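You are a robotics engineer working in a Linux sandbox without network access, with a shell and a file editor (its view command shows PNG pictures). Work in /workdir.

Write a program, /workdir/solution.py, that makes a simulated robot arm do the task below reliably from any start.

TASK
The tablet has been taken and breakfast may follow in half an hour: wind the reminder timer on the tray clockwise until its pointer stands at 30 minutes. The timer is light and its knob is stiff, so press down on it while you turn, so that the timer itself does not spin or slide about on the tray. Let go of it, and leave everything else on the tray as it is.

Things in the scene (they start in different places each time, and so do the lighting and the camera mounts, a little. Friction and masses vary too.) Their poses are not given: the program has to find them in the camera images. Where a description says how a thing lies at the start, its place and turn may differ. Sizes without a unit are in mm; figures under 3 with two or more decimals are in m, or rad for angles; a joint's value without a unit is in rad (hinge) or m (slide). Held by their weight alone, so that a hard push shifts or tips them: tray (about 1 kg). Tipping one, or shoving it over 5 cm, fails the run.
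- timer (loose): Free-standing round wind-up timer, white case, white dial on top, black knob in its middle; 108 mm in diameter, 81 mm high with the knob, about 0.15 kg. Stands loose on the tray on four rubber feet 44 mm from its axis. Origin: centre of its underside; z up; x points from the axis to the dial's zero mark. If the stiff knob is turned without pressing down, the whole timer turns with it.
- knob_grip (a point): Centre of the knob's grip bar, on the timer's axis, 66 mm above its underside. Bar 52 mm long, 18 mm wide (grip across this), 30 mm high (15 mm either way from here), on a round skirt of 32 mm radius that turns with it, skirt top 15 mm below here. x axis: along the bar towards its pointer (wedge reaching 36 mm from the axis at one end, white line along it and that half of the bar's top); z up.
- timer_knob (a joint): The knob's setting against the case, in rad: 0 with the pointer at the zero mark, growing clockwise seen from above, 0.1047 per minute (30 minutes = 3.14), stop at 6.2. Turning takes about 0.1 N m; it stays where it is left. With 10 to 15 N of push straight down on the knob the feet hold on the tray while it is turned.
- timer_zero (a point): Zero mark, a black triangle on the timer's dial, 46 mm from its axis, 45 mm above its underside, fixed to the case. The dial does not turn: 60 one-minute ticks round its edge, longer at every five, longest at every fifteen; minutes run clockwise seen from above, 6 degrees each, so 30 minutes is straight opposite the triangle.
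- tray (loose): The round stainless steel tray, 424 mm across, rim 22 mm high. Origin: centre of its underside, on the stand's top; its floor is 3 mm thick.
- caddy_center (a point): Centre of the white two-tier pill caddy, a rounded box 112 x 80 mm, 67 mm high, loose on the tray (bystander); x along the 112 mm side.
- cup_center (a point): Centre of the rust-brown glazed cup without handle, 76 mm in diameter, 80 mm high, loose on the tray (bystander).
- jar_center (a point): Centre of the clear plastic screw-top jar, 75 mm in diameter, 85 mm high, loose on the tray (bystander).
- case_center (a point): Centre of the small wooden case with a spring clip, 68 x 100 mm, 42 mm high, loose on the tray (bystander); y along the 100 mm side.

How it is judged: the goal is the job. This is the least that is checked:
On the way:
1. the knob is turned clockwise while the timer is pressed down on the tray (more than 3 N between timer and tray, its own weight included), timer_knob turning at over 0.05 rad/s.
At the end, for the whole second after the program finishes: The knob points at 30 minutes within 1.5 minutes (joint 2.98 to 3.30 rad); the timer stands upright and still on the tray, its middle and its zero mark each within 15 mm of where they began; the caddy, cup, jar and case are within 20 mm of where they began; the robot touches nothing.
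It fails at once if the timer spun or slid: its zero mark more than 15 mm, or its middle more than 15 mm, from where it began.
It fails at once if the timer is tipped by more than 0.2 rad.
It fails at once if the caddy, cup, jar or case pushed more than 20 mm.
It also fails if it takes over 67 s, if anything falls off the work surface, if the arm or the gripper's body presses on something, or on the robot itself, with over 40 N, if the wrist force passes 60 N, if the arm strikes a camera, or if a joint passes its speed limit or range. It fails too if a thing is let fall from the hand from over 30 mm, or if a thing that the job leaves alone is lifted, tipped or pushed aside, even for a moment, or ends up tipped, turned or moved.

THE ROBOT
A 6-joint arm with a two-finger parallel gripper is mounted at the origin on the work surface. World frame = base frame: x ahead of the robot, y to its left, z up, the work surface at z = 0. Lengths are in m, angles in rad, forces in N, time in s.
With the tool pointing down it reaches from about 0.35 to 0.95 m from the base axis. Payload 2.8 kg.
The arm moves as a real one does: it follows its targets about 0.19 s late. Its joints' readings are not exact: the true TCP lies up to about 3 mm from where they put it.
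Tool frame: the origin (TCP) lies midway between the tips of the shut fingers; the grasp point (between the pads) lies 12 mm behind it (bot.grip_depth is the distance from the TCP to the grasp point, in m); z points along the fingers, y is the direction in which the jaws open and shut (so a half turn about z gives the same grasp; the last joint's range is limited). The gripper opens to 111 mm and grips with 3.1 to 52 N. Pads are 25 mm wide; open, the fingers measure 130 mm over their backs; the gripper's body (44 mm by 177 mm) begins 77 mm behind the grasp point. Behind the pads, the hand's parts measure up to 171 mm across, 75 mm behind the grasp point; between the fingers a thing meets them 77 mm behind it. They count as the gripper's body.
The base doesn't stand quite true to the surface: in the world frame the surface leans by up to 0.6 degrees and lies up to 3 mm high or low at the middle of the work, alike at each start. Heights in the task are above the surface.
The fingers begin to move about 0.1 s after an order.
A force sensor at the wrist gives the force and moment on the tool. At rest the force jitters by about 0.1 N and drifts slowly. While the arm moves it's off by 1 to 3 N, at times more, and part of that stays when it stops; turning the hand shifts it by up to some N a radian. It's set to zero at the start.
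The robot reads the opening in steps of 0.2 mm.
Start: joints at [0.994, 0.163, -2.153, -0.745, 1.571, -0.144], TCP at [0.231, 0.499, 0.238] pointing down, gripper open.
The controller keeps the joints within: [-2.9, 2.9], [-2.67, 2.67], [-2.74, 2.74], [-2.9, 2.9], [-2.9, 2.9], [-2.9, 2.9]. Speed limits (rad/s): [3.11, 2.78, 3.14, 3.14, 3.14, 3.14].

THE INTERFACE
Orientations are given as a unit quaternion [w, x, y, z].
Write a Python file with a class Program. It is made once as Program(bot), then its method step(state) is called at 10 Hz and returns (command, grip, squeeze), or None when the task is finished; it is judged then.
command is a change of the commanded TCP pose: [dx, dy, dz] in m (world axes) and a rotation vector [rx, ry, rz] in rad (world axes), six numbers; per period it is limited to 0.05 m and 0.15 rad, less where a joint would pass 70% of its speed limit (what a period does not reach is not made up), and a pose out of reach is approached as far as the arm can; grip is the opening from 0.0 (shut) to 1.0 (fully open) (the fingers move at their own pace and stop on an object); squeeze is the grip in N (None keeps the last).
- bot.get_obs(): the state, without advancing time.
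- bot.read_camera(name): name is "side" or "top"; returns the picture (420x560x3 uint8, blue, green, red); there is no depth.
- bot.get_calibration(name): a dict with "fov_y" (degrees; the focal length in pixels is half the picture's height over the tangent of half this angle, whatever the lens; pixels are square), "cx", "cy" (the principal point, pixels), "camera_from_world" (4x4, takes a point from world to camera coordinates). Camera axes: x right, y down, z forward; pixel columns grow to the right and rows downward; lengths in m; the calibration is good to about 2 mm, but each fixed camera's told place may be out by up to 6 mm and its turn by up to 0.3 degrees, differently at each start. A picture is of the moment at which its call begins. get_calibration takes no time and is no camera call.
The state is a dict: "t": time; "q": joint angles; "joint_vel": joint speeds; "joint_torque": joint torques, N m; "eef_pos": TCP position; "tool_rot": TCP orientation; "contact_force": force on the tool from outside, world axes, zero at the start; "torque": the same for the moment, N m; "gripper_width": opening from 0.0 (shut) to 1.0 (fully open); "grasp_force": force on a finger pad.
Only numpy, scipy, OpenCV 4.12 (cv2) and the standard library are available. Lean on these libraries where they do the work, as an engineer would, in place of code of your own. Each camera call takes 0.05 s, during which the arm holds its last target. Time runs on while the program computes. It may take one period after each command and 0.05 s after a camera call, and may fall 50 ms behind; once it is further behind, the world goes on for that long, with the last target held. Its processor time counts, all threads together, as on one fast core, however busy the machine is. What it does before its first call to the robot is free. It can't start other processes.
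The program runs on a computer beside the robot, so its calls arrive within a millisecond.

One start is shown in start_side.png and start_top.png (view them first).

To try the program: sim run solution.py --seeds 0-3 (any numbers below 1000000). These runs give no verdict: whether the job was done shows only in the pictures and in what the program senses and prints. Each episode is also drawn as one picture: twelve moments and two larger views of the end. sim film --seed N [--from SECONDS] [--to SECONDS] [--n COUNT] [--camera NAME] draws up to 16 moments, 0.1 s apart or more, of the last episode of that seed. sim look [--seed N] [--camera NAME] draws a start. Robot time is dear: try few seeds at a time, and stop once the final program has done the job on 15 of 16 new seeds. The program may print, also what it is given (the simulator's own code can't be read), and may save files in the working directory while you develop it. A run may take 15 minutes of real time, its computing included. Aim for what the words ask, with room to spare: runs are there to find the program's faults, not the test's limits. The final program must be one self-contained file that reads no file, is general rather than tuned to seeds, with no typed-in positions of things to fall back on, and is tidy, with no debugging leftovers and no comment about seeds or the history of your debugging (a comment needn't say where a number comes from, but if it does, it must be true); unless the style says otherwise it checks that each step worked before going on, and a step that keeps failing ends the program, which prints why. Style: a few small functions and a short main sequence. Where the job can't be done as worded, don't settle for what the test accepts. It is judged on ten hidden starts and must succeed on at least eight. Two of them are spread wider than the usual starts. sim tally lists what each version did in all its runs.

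View /workdir/start_side.png

View /workdir/start_top.png

```bash
cd /workdir; ls -la; sim --help; sim run --help; sim look --help; sim film --help; python3 -c "import sys;print(sys.version)"; nproc
```

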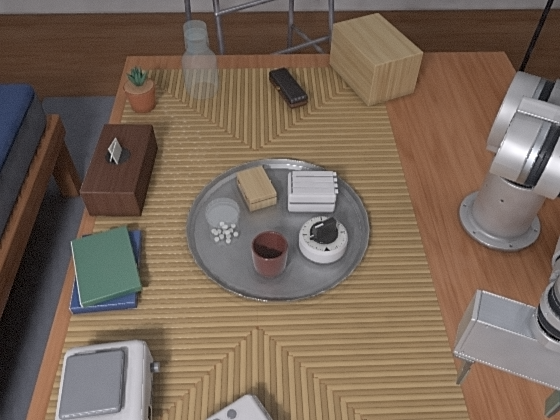

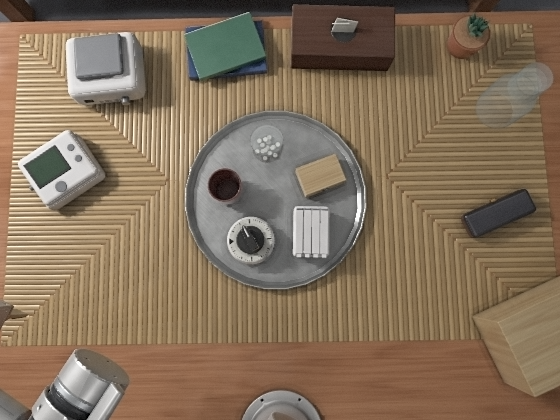

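```text
total 684
drwxr-xr-x  3 agent agent   4096 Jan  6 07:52 .
drwxr-xr-x 23 root  root    4096 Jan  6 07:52 ..
drwxr-xr-x  2 agent agent   4096 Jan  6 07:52 pics
-rw-r--r--  1 agent agent 355818 Jan  1  1970 start_side.png
-rw-r--r--  1 agent agent 330944 Jan  1  1970 start_top.png
usage: sim [-h] {run,look,film,tally} ...

positional arguments:
  {run,look,film,tally}

options:
  -h, --help            show this help message and exit
usage: sim run [-h] [--seeds SEEDS] [--film] program

positional arguments:
  program

options:
  -h, --help     show this help message and exit
  --seeds SEEDS
  --film
usage: sim look [-h] [--seed SEED] [--camera CAMERA]

options:
  -h, --help       show this help message and exit
  --seed SEED
  --camera CAMERA
usage: sim film [-h] [--seed SEED] [--from START] [--to STOP] [--n N]
                [--camera CAMERA]

options:
  -h, --help       show this help message and exit
  --seed SEED
  --from START
  --to STOP
  --n N
  --camera CAMERA
3.13.15 (main, Aug  5 2026, 12:25:43) [GCC 15.3.0]
4
```

```bash
cd /workdir; mkdir -p data; cat > grab.py <<'E'
import numpy as np, cv2, pickle, time, os
class Program:
    def __init__(s, bot):
        s.bot=bot
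    def step(s, st):
        b=s.bot
        d={n:dict(img=[b.read_camera(n) for _ in range(4)],cal=b.get_calibration(n)) for n in('top','side')}
        d['st']=st
        k=len(os.listdir('/workdir/data'))
        pickle.dump(d,open('/workdir/data/%d.pkl'%time.time_ns(),'wb'))
        print(st, d['top']['cal'], d['side']['cal'], b.grip_depth, [x for x in dir(b) if x[0]!='_'])
        return None
E
time sim run grab.py --seeds 0-3; ls data pics; sim look --seed 5 --camera top
```

```text
seed 0: ran (1.7 s)
  peaks (forces smoothed over 0.04 s; joint_speed as a share of its limit): {'wrist_N': 0.02, 'joint_speed': 0.0}
  printed:
    {'t': 0.0, 'q': array([ 0.99357273,  0.16306799, -2.15377333, -0.7444823 ,  1.57079963,
           -0.14447482]), 'joint_vel': array([ 0.00159084, -0.00098211, -0.0035412 , -0.0018686 , -0.00277172,
            0.00018115]), 'joint_torque': array([-4.20762924e-02, -3.04520754e+01,  2.22860929e+01, -4.36188376e+00,
            4.84303172e-04,  1.64533365e-03]), 'eef_pos': array([0.23045677, 0.49891775, 0.23786775]), 'tool_rot': array([ 3.20335744e-04,  8.42427122e-01,  5.38809738e-01, -7.12660457e-04]), 'contact_force': array([0., 0., 0.]), 'torque': array([-8.48443154e-05, -1.19378662e-03,  7.22133944e-04]), 'grasp_force': 0.0, 'gripper_width': 0.9998377793799567} {'fov_y': 44.85042864764254, 'cx': 272.65755137191655, 'cy': 198.58508835348565, 'camera_from_world': array([[-0.00731454, -0.99996301, -0.00452396, -0.00281626],
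           [-0.98772321,  0.00793083, -0.1560127 ,  0.52478515],
           [ 0.1560428 ,  0.00332726, -0.98774469,  1.12732864],
           [ 0.        ,  0.        ,  0.        ,  1.        ]])} {'fov_y': 44.192880430164564, 'cx': 282.5006779304207, 'cy': 208.74091484241077, 'camera_from_world': array([[-0.99959299,  0.02424432,  0.01503585,  0.52004927],
           [ 0.00852967,  0.75692917, -0.65344125,  0.04259115],
           [-0.02722331, -0.65304704, -0.75682789,  1.20119456],
           [ 0.        ,  0.        ,  0.        ,  1.        ]])} 0.0115 ['PlanningError', 'get_calibration', 'get_obs', 'grip_depth', 'read_camera']
seed 1: ran (1.7 s)
  peaks (forces smoothed over 0.04 s; joint_speed as a share of its limit): {'wrist_N': 0.02, 'joint_speed': 0.0}
  printed:
    {'t': 0.0, 'q': array([ 0.9936075 ,  0.16309986, -2.15382183, -0.74451692,  1.57080946,
           -0.14438283]), 'joint_vel': array([-0.00063798,  0.00058905, -0.00306583, -0.00066134,  0.00343038,
            0.0029934 ]), 'joint_torque': array([-4.12008199e-02, -3.04573694e+01,  2.22880910e+01, -4.36128421e+00,
            4.94551616e-03,  3.79000182e-03]), 'eef_pos': array([0.23042842, 0.49891304, 0.23783489]), 'tool_rot': array([ 3.25329919e-04,  8.42442522e-01,  5.38785626e-01, -7.35510284e-04]), 'contact_force': array([0., 0., 0.]), 'torque': array([0.01383667, 0.00922391, 0.00521381]), 'grasp_force': 0.0, 'gripper_width': 0.9998377793799567} {'fov_y': 44.85042864764254, 'cx': 272.65755137191655, 'cy': 198.58508835348565, 'camera_from_world': array([[-0.01992261, -0.99974731, -0.01041211,  0.01884926],
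           [-0.98615032,  0.02136459, -0.16447217,  0.52049603],
           [ 0.16465306,  0.00699119, -0.98632677,  1.14637427],
           [ 0.        ,  0.        ,  0.        ,  1.        ]])} {'fov_y': 44.192880430164564, 'cx': 282.5006779304207, 'cy': 208.74091484241077, 'camera_from_world': array([[-0.9980179 ,  0.06147265, -0.0134678 ,  0.51701969],
           [ 0.05549892,  0.75887601, -0.64886599,  0.0095991 ],
           [-0.02966712, -0.64832733, -0.76078351,  1.22298432],
           [ 0.        ,  0.        ,  0.        ,  1.        ]])} 0.0115 ['PlanningError', 'get_calibration', 'get_obs', 'grip_depth', 'read_camera']
seed 2: ran (1.7 s)
  peaks (forces smoothed over 0.04 s; joint_speed as a share of its limit): {'wrist_N': 0.02, 'joint_speed': 0.0}
  printed:
    {'t': 0.0, 'q': array([ 0.99365432,  0.16310105, -2.15379946, -0.74448554,  1.57077162,
           -0.14435492]), 'joint_vel': array([-0.0010399 , -0.00142326,  0.00173604,  0.00063569,  0.00186866,
           -0.00218878]), 'joint_torque': array([-4.20617893e-02, -3.04609281e+01,  2.22859351e+01, -4.36196424e+00,
            8.50628606e-04, -2.87763514e-03]), 'eef_pos': array([0.23041414, 0.49892169, 0.23783803]), 'tool_rot': array([ 3.44696716e-04,  8.42437416e-01,  5.38793602e-01, -7.32349255e-04]), 'contact_force': array([0., 0., 0.]), 'torque': array([-0.00021241,  0.00201017,  0.00151585]), 'grasp_force': 0.0, 'gripper_width': 0.9998377793799567} {'fov_y': 44.85042864764254, 'cx': 272.65755137191655, 'cy': 198.58508835348565, 'camera_from_world': array([[ 0.01444581, -0.99967686,  0.02091659, -0.0137913 ],
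           [-0.98698961, -0.01760639, -0.15981716,  0.52753963],
           [ 0.16013378, -0.01833577, -0.98692501,  1.15238642],
           [ 0.        ,  0.        ,  0.        ,  1.        ]])} {'fov_y': 44.192880430164564, 'cx': 282.5006779304207, 'cy': 208.74091484241077, 'camera_from_world': array([[-0.99992608,  0.0120454 ,  0.00165848,  0.53725522],
           [ 0.00809583,  0.76132427, -0.64832076,  0.04465735],
           [-0.00907192, -0.64825941, -0.76136551,  1.23112828],
           [ 0.        ,  0.        ,  0.        ,  1.        ]])} 0.0115 ['PlanningError', 'get_calibration', 'get_obs', 'grip_depth', 'read_camera']
seed 3: ran (1.7 s)
  peaks (forces smoothed over 0.04 s; joint_speed as a share of its limit): {'wrist_N': 0.02, 'joint_speed': 0.0}
  printed:
    {'t': 0.0, 'q': array([ 0.99362059,  0.16309479, -2.1538342 , -0.7444895 ,  1.57085627,
           -0.14440115]), 'joint_vel': array([-1.57068867e-03,  1.63125732e-03,  3.91748539e-05,  1.27727090e-03,
           -7.20995715e-04, -1.43189437e-03]), 'joint_torque': array([-4.54407569e-02, -3.04669070e+01,  2.22850256e+01, -4.35743495e+00,
            2.75572059e-03, -5.48484506e-04]), 'eef_pos': array([0.23040631, 0.49891202, 0.23782576]), 'tool_rot': array([ 3.11154754e-04,  8.42434059e-01,  5.38798831e-01, -7.60972843e-04]), 'contact_force': array([0., 0., 0.]), 'torque': array([-0.01089284,  0.00170612,  0.00830389]), 'grasp_force': 0.0, 'gripper_width': 0.9998377793799567} {'fov_y': 44.85042864764254, 'cx': 272.65755137191655, 'cy': 198.58508835348565, 'camera_from_world': array([[ 0.02323594, -0.99963871, -0.01351101,  0.00822974],
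           [-0.99123751, -0.02127864, -0.1303665 ,  0.50570576],
           [ 0.13003191,  0.01642181, -0.99137381,  1.16674468],
           [ 0.        ,  0.        ,  0.        ,  1.        ]])} {'fov_y': 44.192880430164564, 'cx': 282.5006779304207, 'cy': 208.74091484241077, 'camera_from_world': array([[-0.99964763,  0.02586867,  0.00595151,  0.50625022],
           [ 0.01505839,  0.73729232, -0.67540601,  0.05721584],
           [-0.02185986, -0.6750784 , -0.73742206,  1.21277779],
           [ 0.        ,  0.        ,  0.        ,  1.        ]])} 0.0115 ['PlanningError', 'get_calibration', 'get_obs', 'grip_depth', 'read_camera']
4 run
data:
1799222000949129144.pkl
1799222000964283053.pkl
1799222000966214533.pkl
1799222000979718562.pkl

pics:
picture: /workdir/pics/look_1.png

real	0m4.700s
user	0m0.016s
sys	0m0.011s
```

```bash
cd /workdir; cat > view.py <<'E'
import pickle,glob,cv2,numpy as np
rows=[]
for f in sorted(glob.glob('data/*.pkl')):
    d=pickle.load(open(f,'rb'))
    t=np.mean(d['top']['img'],0).astype(np.uint8); s=np.mean(d['side']['img'],0).astype(np.uint8)
    print(np.std(np.array(d['top']['img'],float),0).mean())
    rows.append(np.vstack([cv2.resize(t[80:320,160:400],None,fx=2,fy=2,interpolation=cv2.INTER_CUBIC),cv2.resize(s[110:350,160:400],None,fx=2,fy=2,interpolation=cv2.INTER_CUBIC)]))
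cv2.imwrite('v.png',np.hstack(rows))
E
python3 view.py; python3 -c "
import cv2
a=cv2.imread('start_top.png')[205:275,215:285];b=cv2.imread('start_side.png')[205:275,288:358]
import numpy as np
cv2.imwrite('z.png',cv2.resize(np.hstack([a,b]),None,fx=10,fy=10,interpolation=cv2.INTER_CUBIC))"
```

View /workdir/v.png

View /workdir/z.png

```text
1.1823882633932603
1.211775196495456
1.272162604007021
1.199172921162474
```

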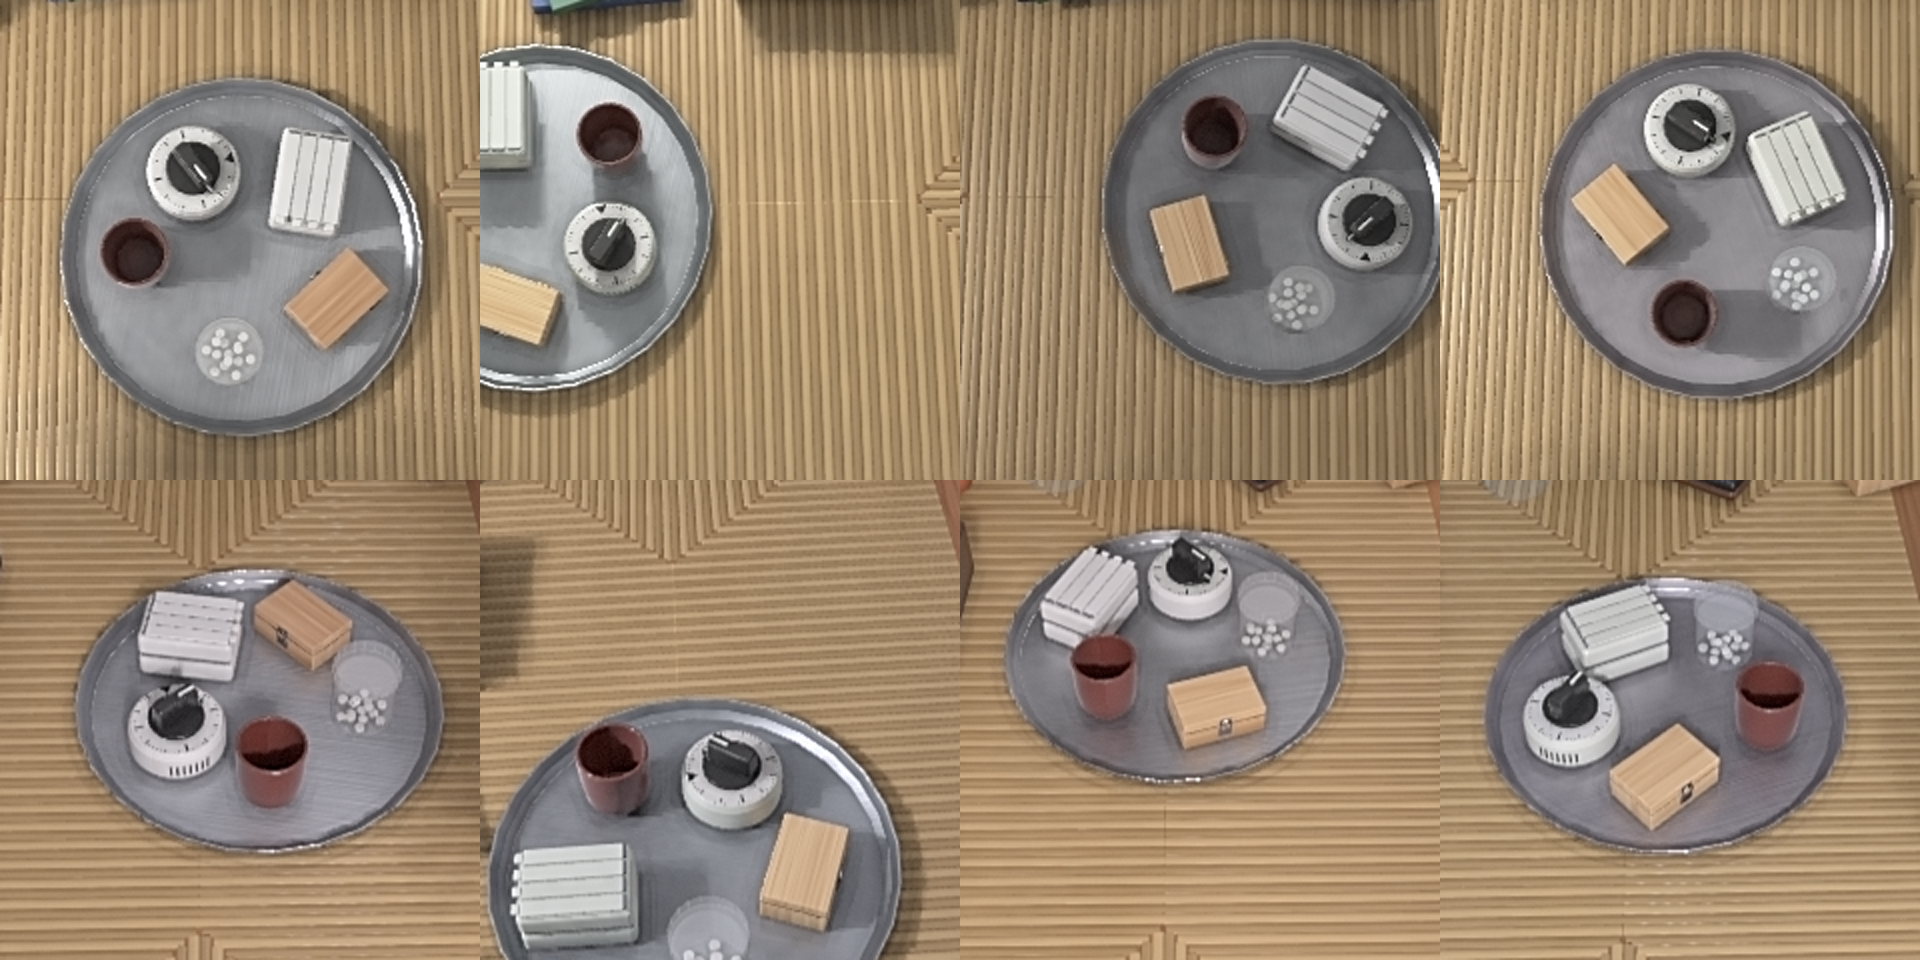

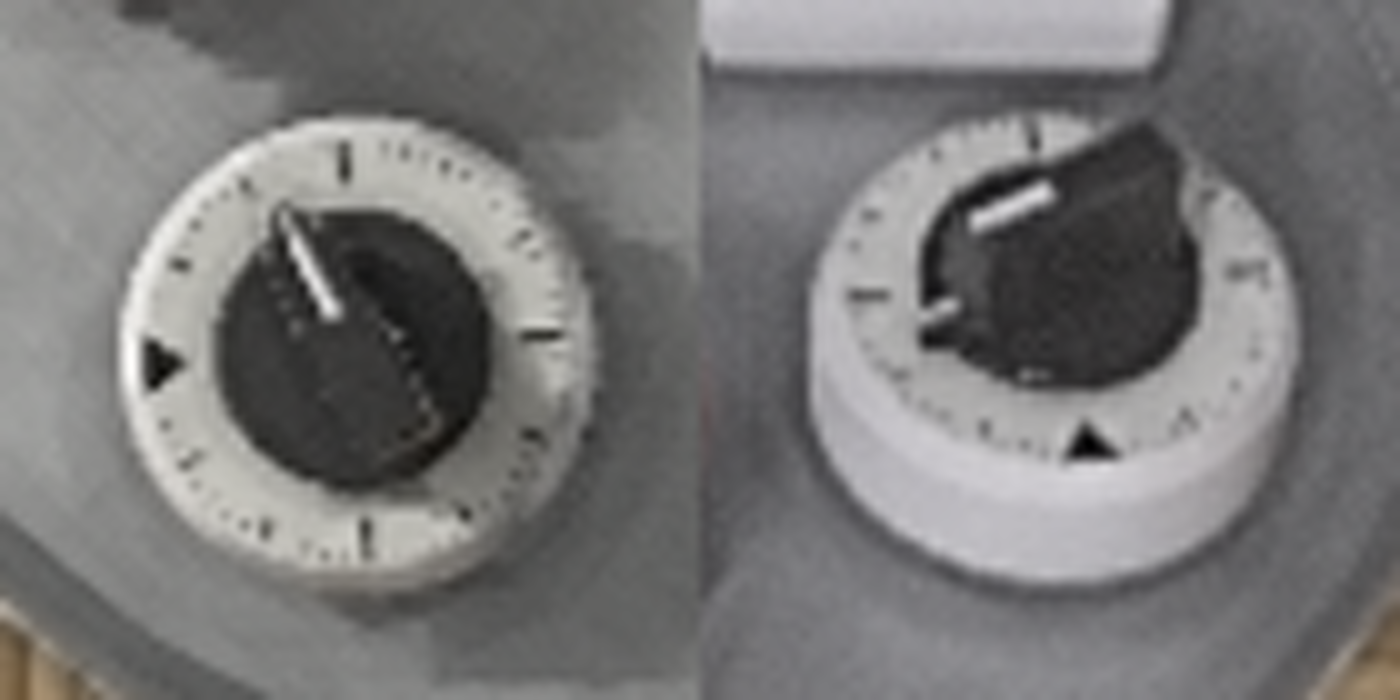

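```bash
cd /workdir; sed -i '/print(st/d' grab.py; sim run grab.py --seeds 4-15 | grep -c ran
cat > vis.py <<'E'
import cv2, numpy as np
from scipy.ndimage import map_coordinates, gaussian_filter1d
from scipy.optimize import least_squares, minimize
def proj_matrix(cal,h=420):
    f=h/2/np.tan(np.radians(cal['fov_y'])/2)
    return np.array([[f,0,cal['cx']],[0,f,cal['cy']],[0,0,1]])@np.asarray(cal['camera_from_world'])[:3]
def plan(img,P,x0,y0,z,res,nx,ny,interp=cv2.INTER_CUBIC):
    H=P@np.array([[res,0,x0],[0,res,y0],[0,0,z],[0,0,1]])
    return cv2.warpPerspective(img,H,(nx,ny),flags=interp|cv2.WARP_INVERSE_MAP)
def find(img,P,z=0.05):
    res=0.002
    g=plan(img.astype(np.float32),P,0.2,-0.5,z,res,400,500)
    white=g.min(2); 
    r=np.hypot(*np.mgrid[-26:27,-26:27])*res
    T=np.where(r<0.032,0,1).astype(np.float32); M=(r<0.051).astype(np.float32)
    s=cv2.matchTemplate(white,T,cv2.TM_CCOEFF_NORMED,mask=M)
    s=np.nan_to_num(s,nan=0,posinf=0,neginf=0)
    out=[]
    for k in range(3):
        _,v,_,l=cv2.minMaxLoc(s); out.append((round(v,2),np.round(np.array([0.2,-0.5])+(np.array(l)+26)*res,3))); cv2.circle(s,l,25,0,-1)
    return out
if __name__=='__main__':
    import pickle,glob
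    tiles=[]
    for f in sorted(glob.glob('data/*.pkl')):
        d=pickle.load(open(f,'rb')); col=[]
        for n in('top','side'):
            img=np.mean(d[n]['img'],0);P=proj_matrix(d[n]['cal'])
            o=find(img,P);print(n,o)
            c=o[0][1]
            col.append(plan(img,P,c[0]-.06,c[1]-.06,0.05,0.0005,240,240)[::-1])
        tiles.append(np.vstack(col))
    cv2.imwrite('v.png',np.clip(np.vstack([np.hstack(tiles[:8]),np.hstack(tiles[8:16])]),0,255).astype(np.uint8))
E
python3 vis.py
```

View /workdir/v.png

```text
12
top [(0.83, array([0.604, 0.03 ])), (0.79, array([0.508, 0.1  ])), (0.49, array([ 0.858, -0.07 ]))]
side [(0.81, array([0.598, 0.036])), (0.75, array([0.494, 0.076])), (0.5, array([ 0.874, -0.376]))]
top [(0.85, array([0.514, 0.122])), (0.74, array([0.652, 0.122])), (0.58, array([ 0.83 , -0.058]))]
side [(0.84, array([0.518, 0.114])), (0.83, array([0.65 , 0.086])), (0.55, array([0.826, 0.078]))]
top [(0.84, array([ 0.66 , -0.034])), (0.83, array([ 0.552, -0.22 ])), (0.56, array([0.938, 0.024]))]
side [(0.73, array([ 0.556, -0.206])), (0.71, array([ 0.656, -0.052])), (0.59, array([0.648, 0.028]))]
top [(0.85, array([ 0.638, -0.006])), (0.81, array([0.416, 0.   ])), (0.57, array([0.932, 0.018]))]
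side [(0.84, array([ 0.636, -0.002])), (0.76, array([ 0.41 , -0.024])), (0.57, array([0.422, 0.056]))]
top [(0.83, array([0.58, 0.16])), (0.74, array([0.53 , 0.294])), (0.54, array([ 0.842, -0.07 ]))]
side [(0.8, array([0.526, 0.27 ])), (0.76, array([0.582, 0.162])), (0.5, array([0.776, 0.356]))]
top [(0.85, array([ 0.628, -0.24 ])), (0.73, array([ 0.428, -0.132])), (0.45, array([0.842, 0.286]))]
side [(0.78, array([ 0.424, -0.156])), (0.77, array([ 0.63 , -0.232])), (0.55, array([0.848, 0.224]))]
top [(0.85, array([0.436, 0.038])), (0.82, array([ 0.656, -0.04 ])), (0.54, array([0.694, 0.394]))]
side [(0.82, array([0.44 , 0.044])), (0.73, array([ 0.656, -0.062])), (0.53, array([0.64 , 0.016]))]
top [(0.85, array([ 0.474, -0.116])), (0.84, array([ 0.61, -0.14])), (0.6, array([0.922, 0.018]))]
side [(0.73, array([ 0.482, -0.11 ])), (0.68, array([ 0.612, -0.16 ])), (0.56, array([ 0.604, -0.078]))]
top [(0.83, array([0.668, 0.118])), (0.81, array([0.54 , 0.178])), (0.51, array([0.692, 0.418]))]
side [(0.77, array([0.66, 0.09])), (0.75, array([0.536, 0.174])), (0.45, array([ 0.868, -0.292]))]
top [(0.84, array([ 0.492, -0.054])), (0.8, array([ 0.634, -0.028])), (0.54, array([ 0.842, -0.07 ]))]
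side [(0.81, array([ 0.504, -0.054])), (0.74, array([ 0.644, -0.056])), (0.6, array([0.634, 0.032]))]
top [(0.83, array([ 0.58, -0.1 ])), (0.78, array([0.412, 0.044])), (0.54, array([ 0.854, -0.068]))]
side [(0.78, array([ 0.576, -0.086])), (0.75, array([0.404, 0.028])), (0.54, array([ 0.88 , -0.368]))]
top [(0.84, array([ 0.604, -0.094])), (0.83, array([ 0.49 , -0.012])), (0.53, array([0.928, 0.02 ]))]
side [(0.77, array([ 0.604, -0.082])), (0.62, array([ 0.486, -0.028])), (0.53, array([ 0.878, -0.374]))]
top [(0.86, array([0.516, 0.05 ])), (0.71, array([0.648, 0.244])), (0.56, array([0.828, 0.036]))]
side [(0.83, array([0.518, 0.05 ])), (0.8, array([0.646, 0.218])), (0.53, array([0.83 , 0.076]))]
top [(0.86, array([0.434, 0.172])), (0.75, array([ 0.564, -0.012])), (0.53, array([ 0.854, -0.068]))]
side [(0.79, array([0.426, 0.168])), (0.74, array([ 0.556, -0.042])), (0.6, array([ 0.876, -0.39 ]))]
top [(0.86, array([ 0.526, -0.03 ])), (0.8, array([ 0.648, -0.07 ])), (0.56, array([ 0.846, -0.064]))]
side [(0.83, array([ 0.532, -0.032])), (0.75, array([ 0.652, -0.104])), (0.56, array([ 0.882, -0.39 ]))]
top [(0.85, array([0.546, 0.042])), (0.69, array([0.426, 0.128])), (0.68, array([0.586, 0.254]))]
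side [(0.77, array([0.542, 0.044])), (0.72, array([0.422, 0.106])), (0.53, array([0.592, 0.186]))]
```

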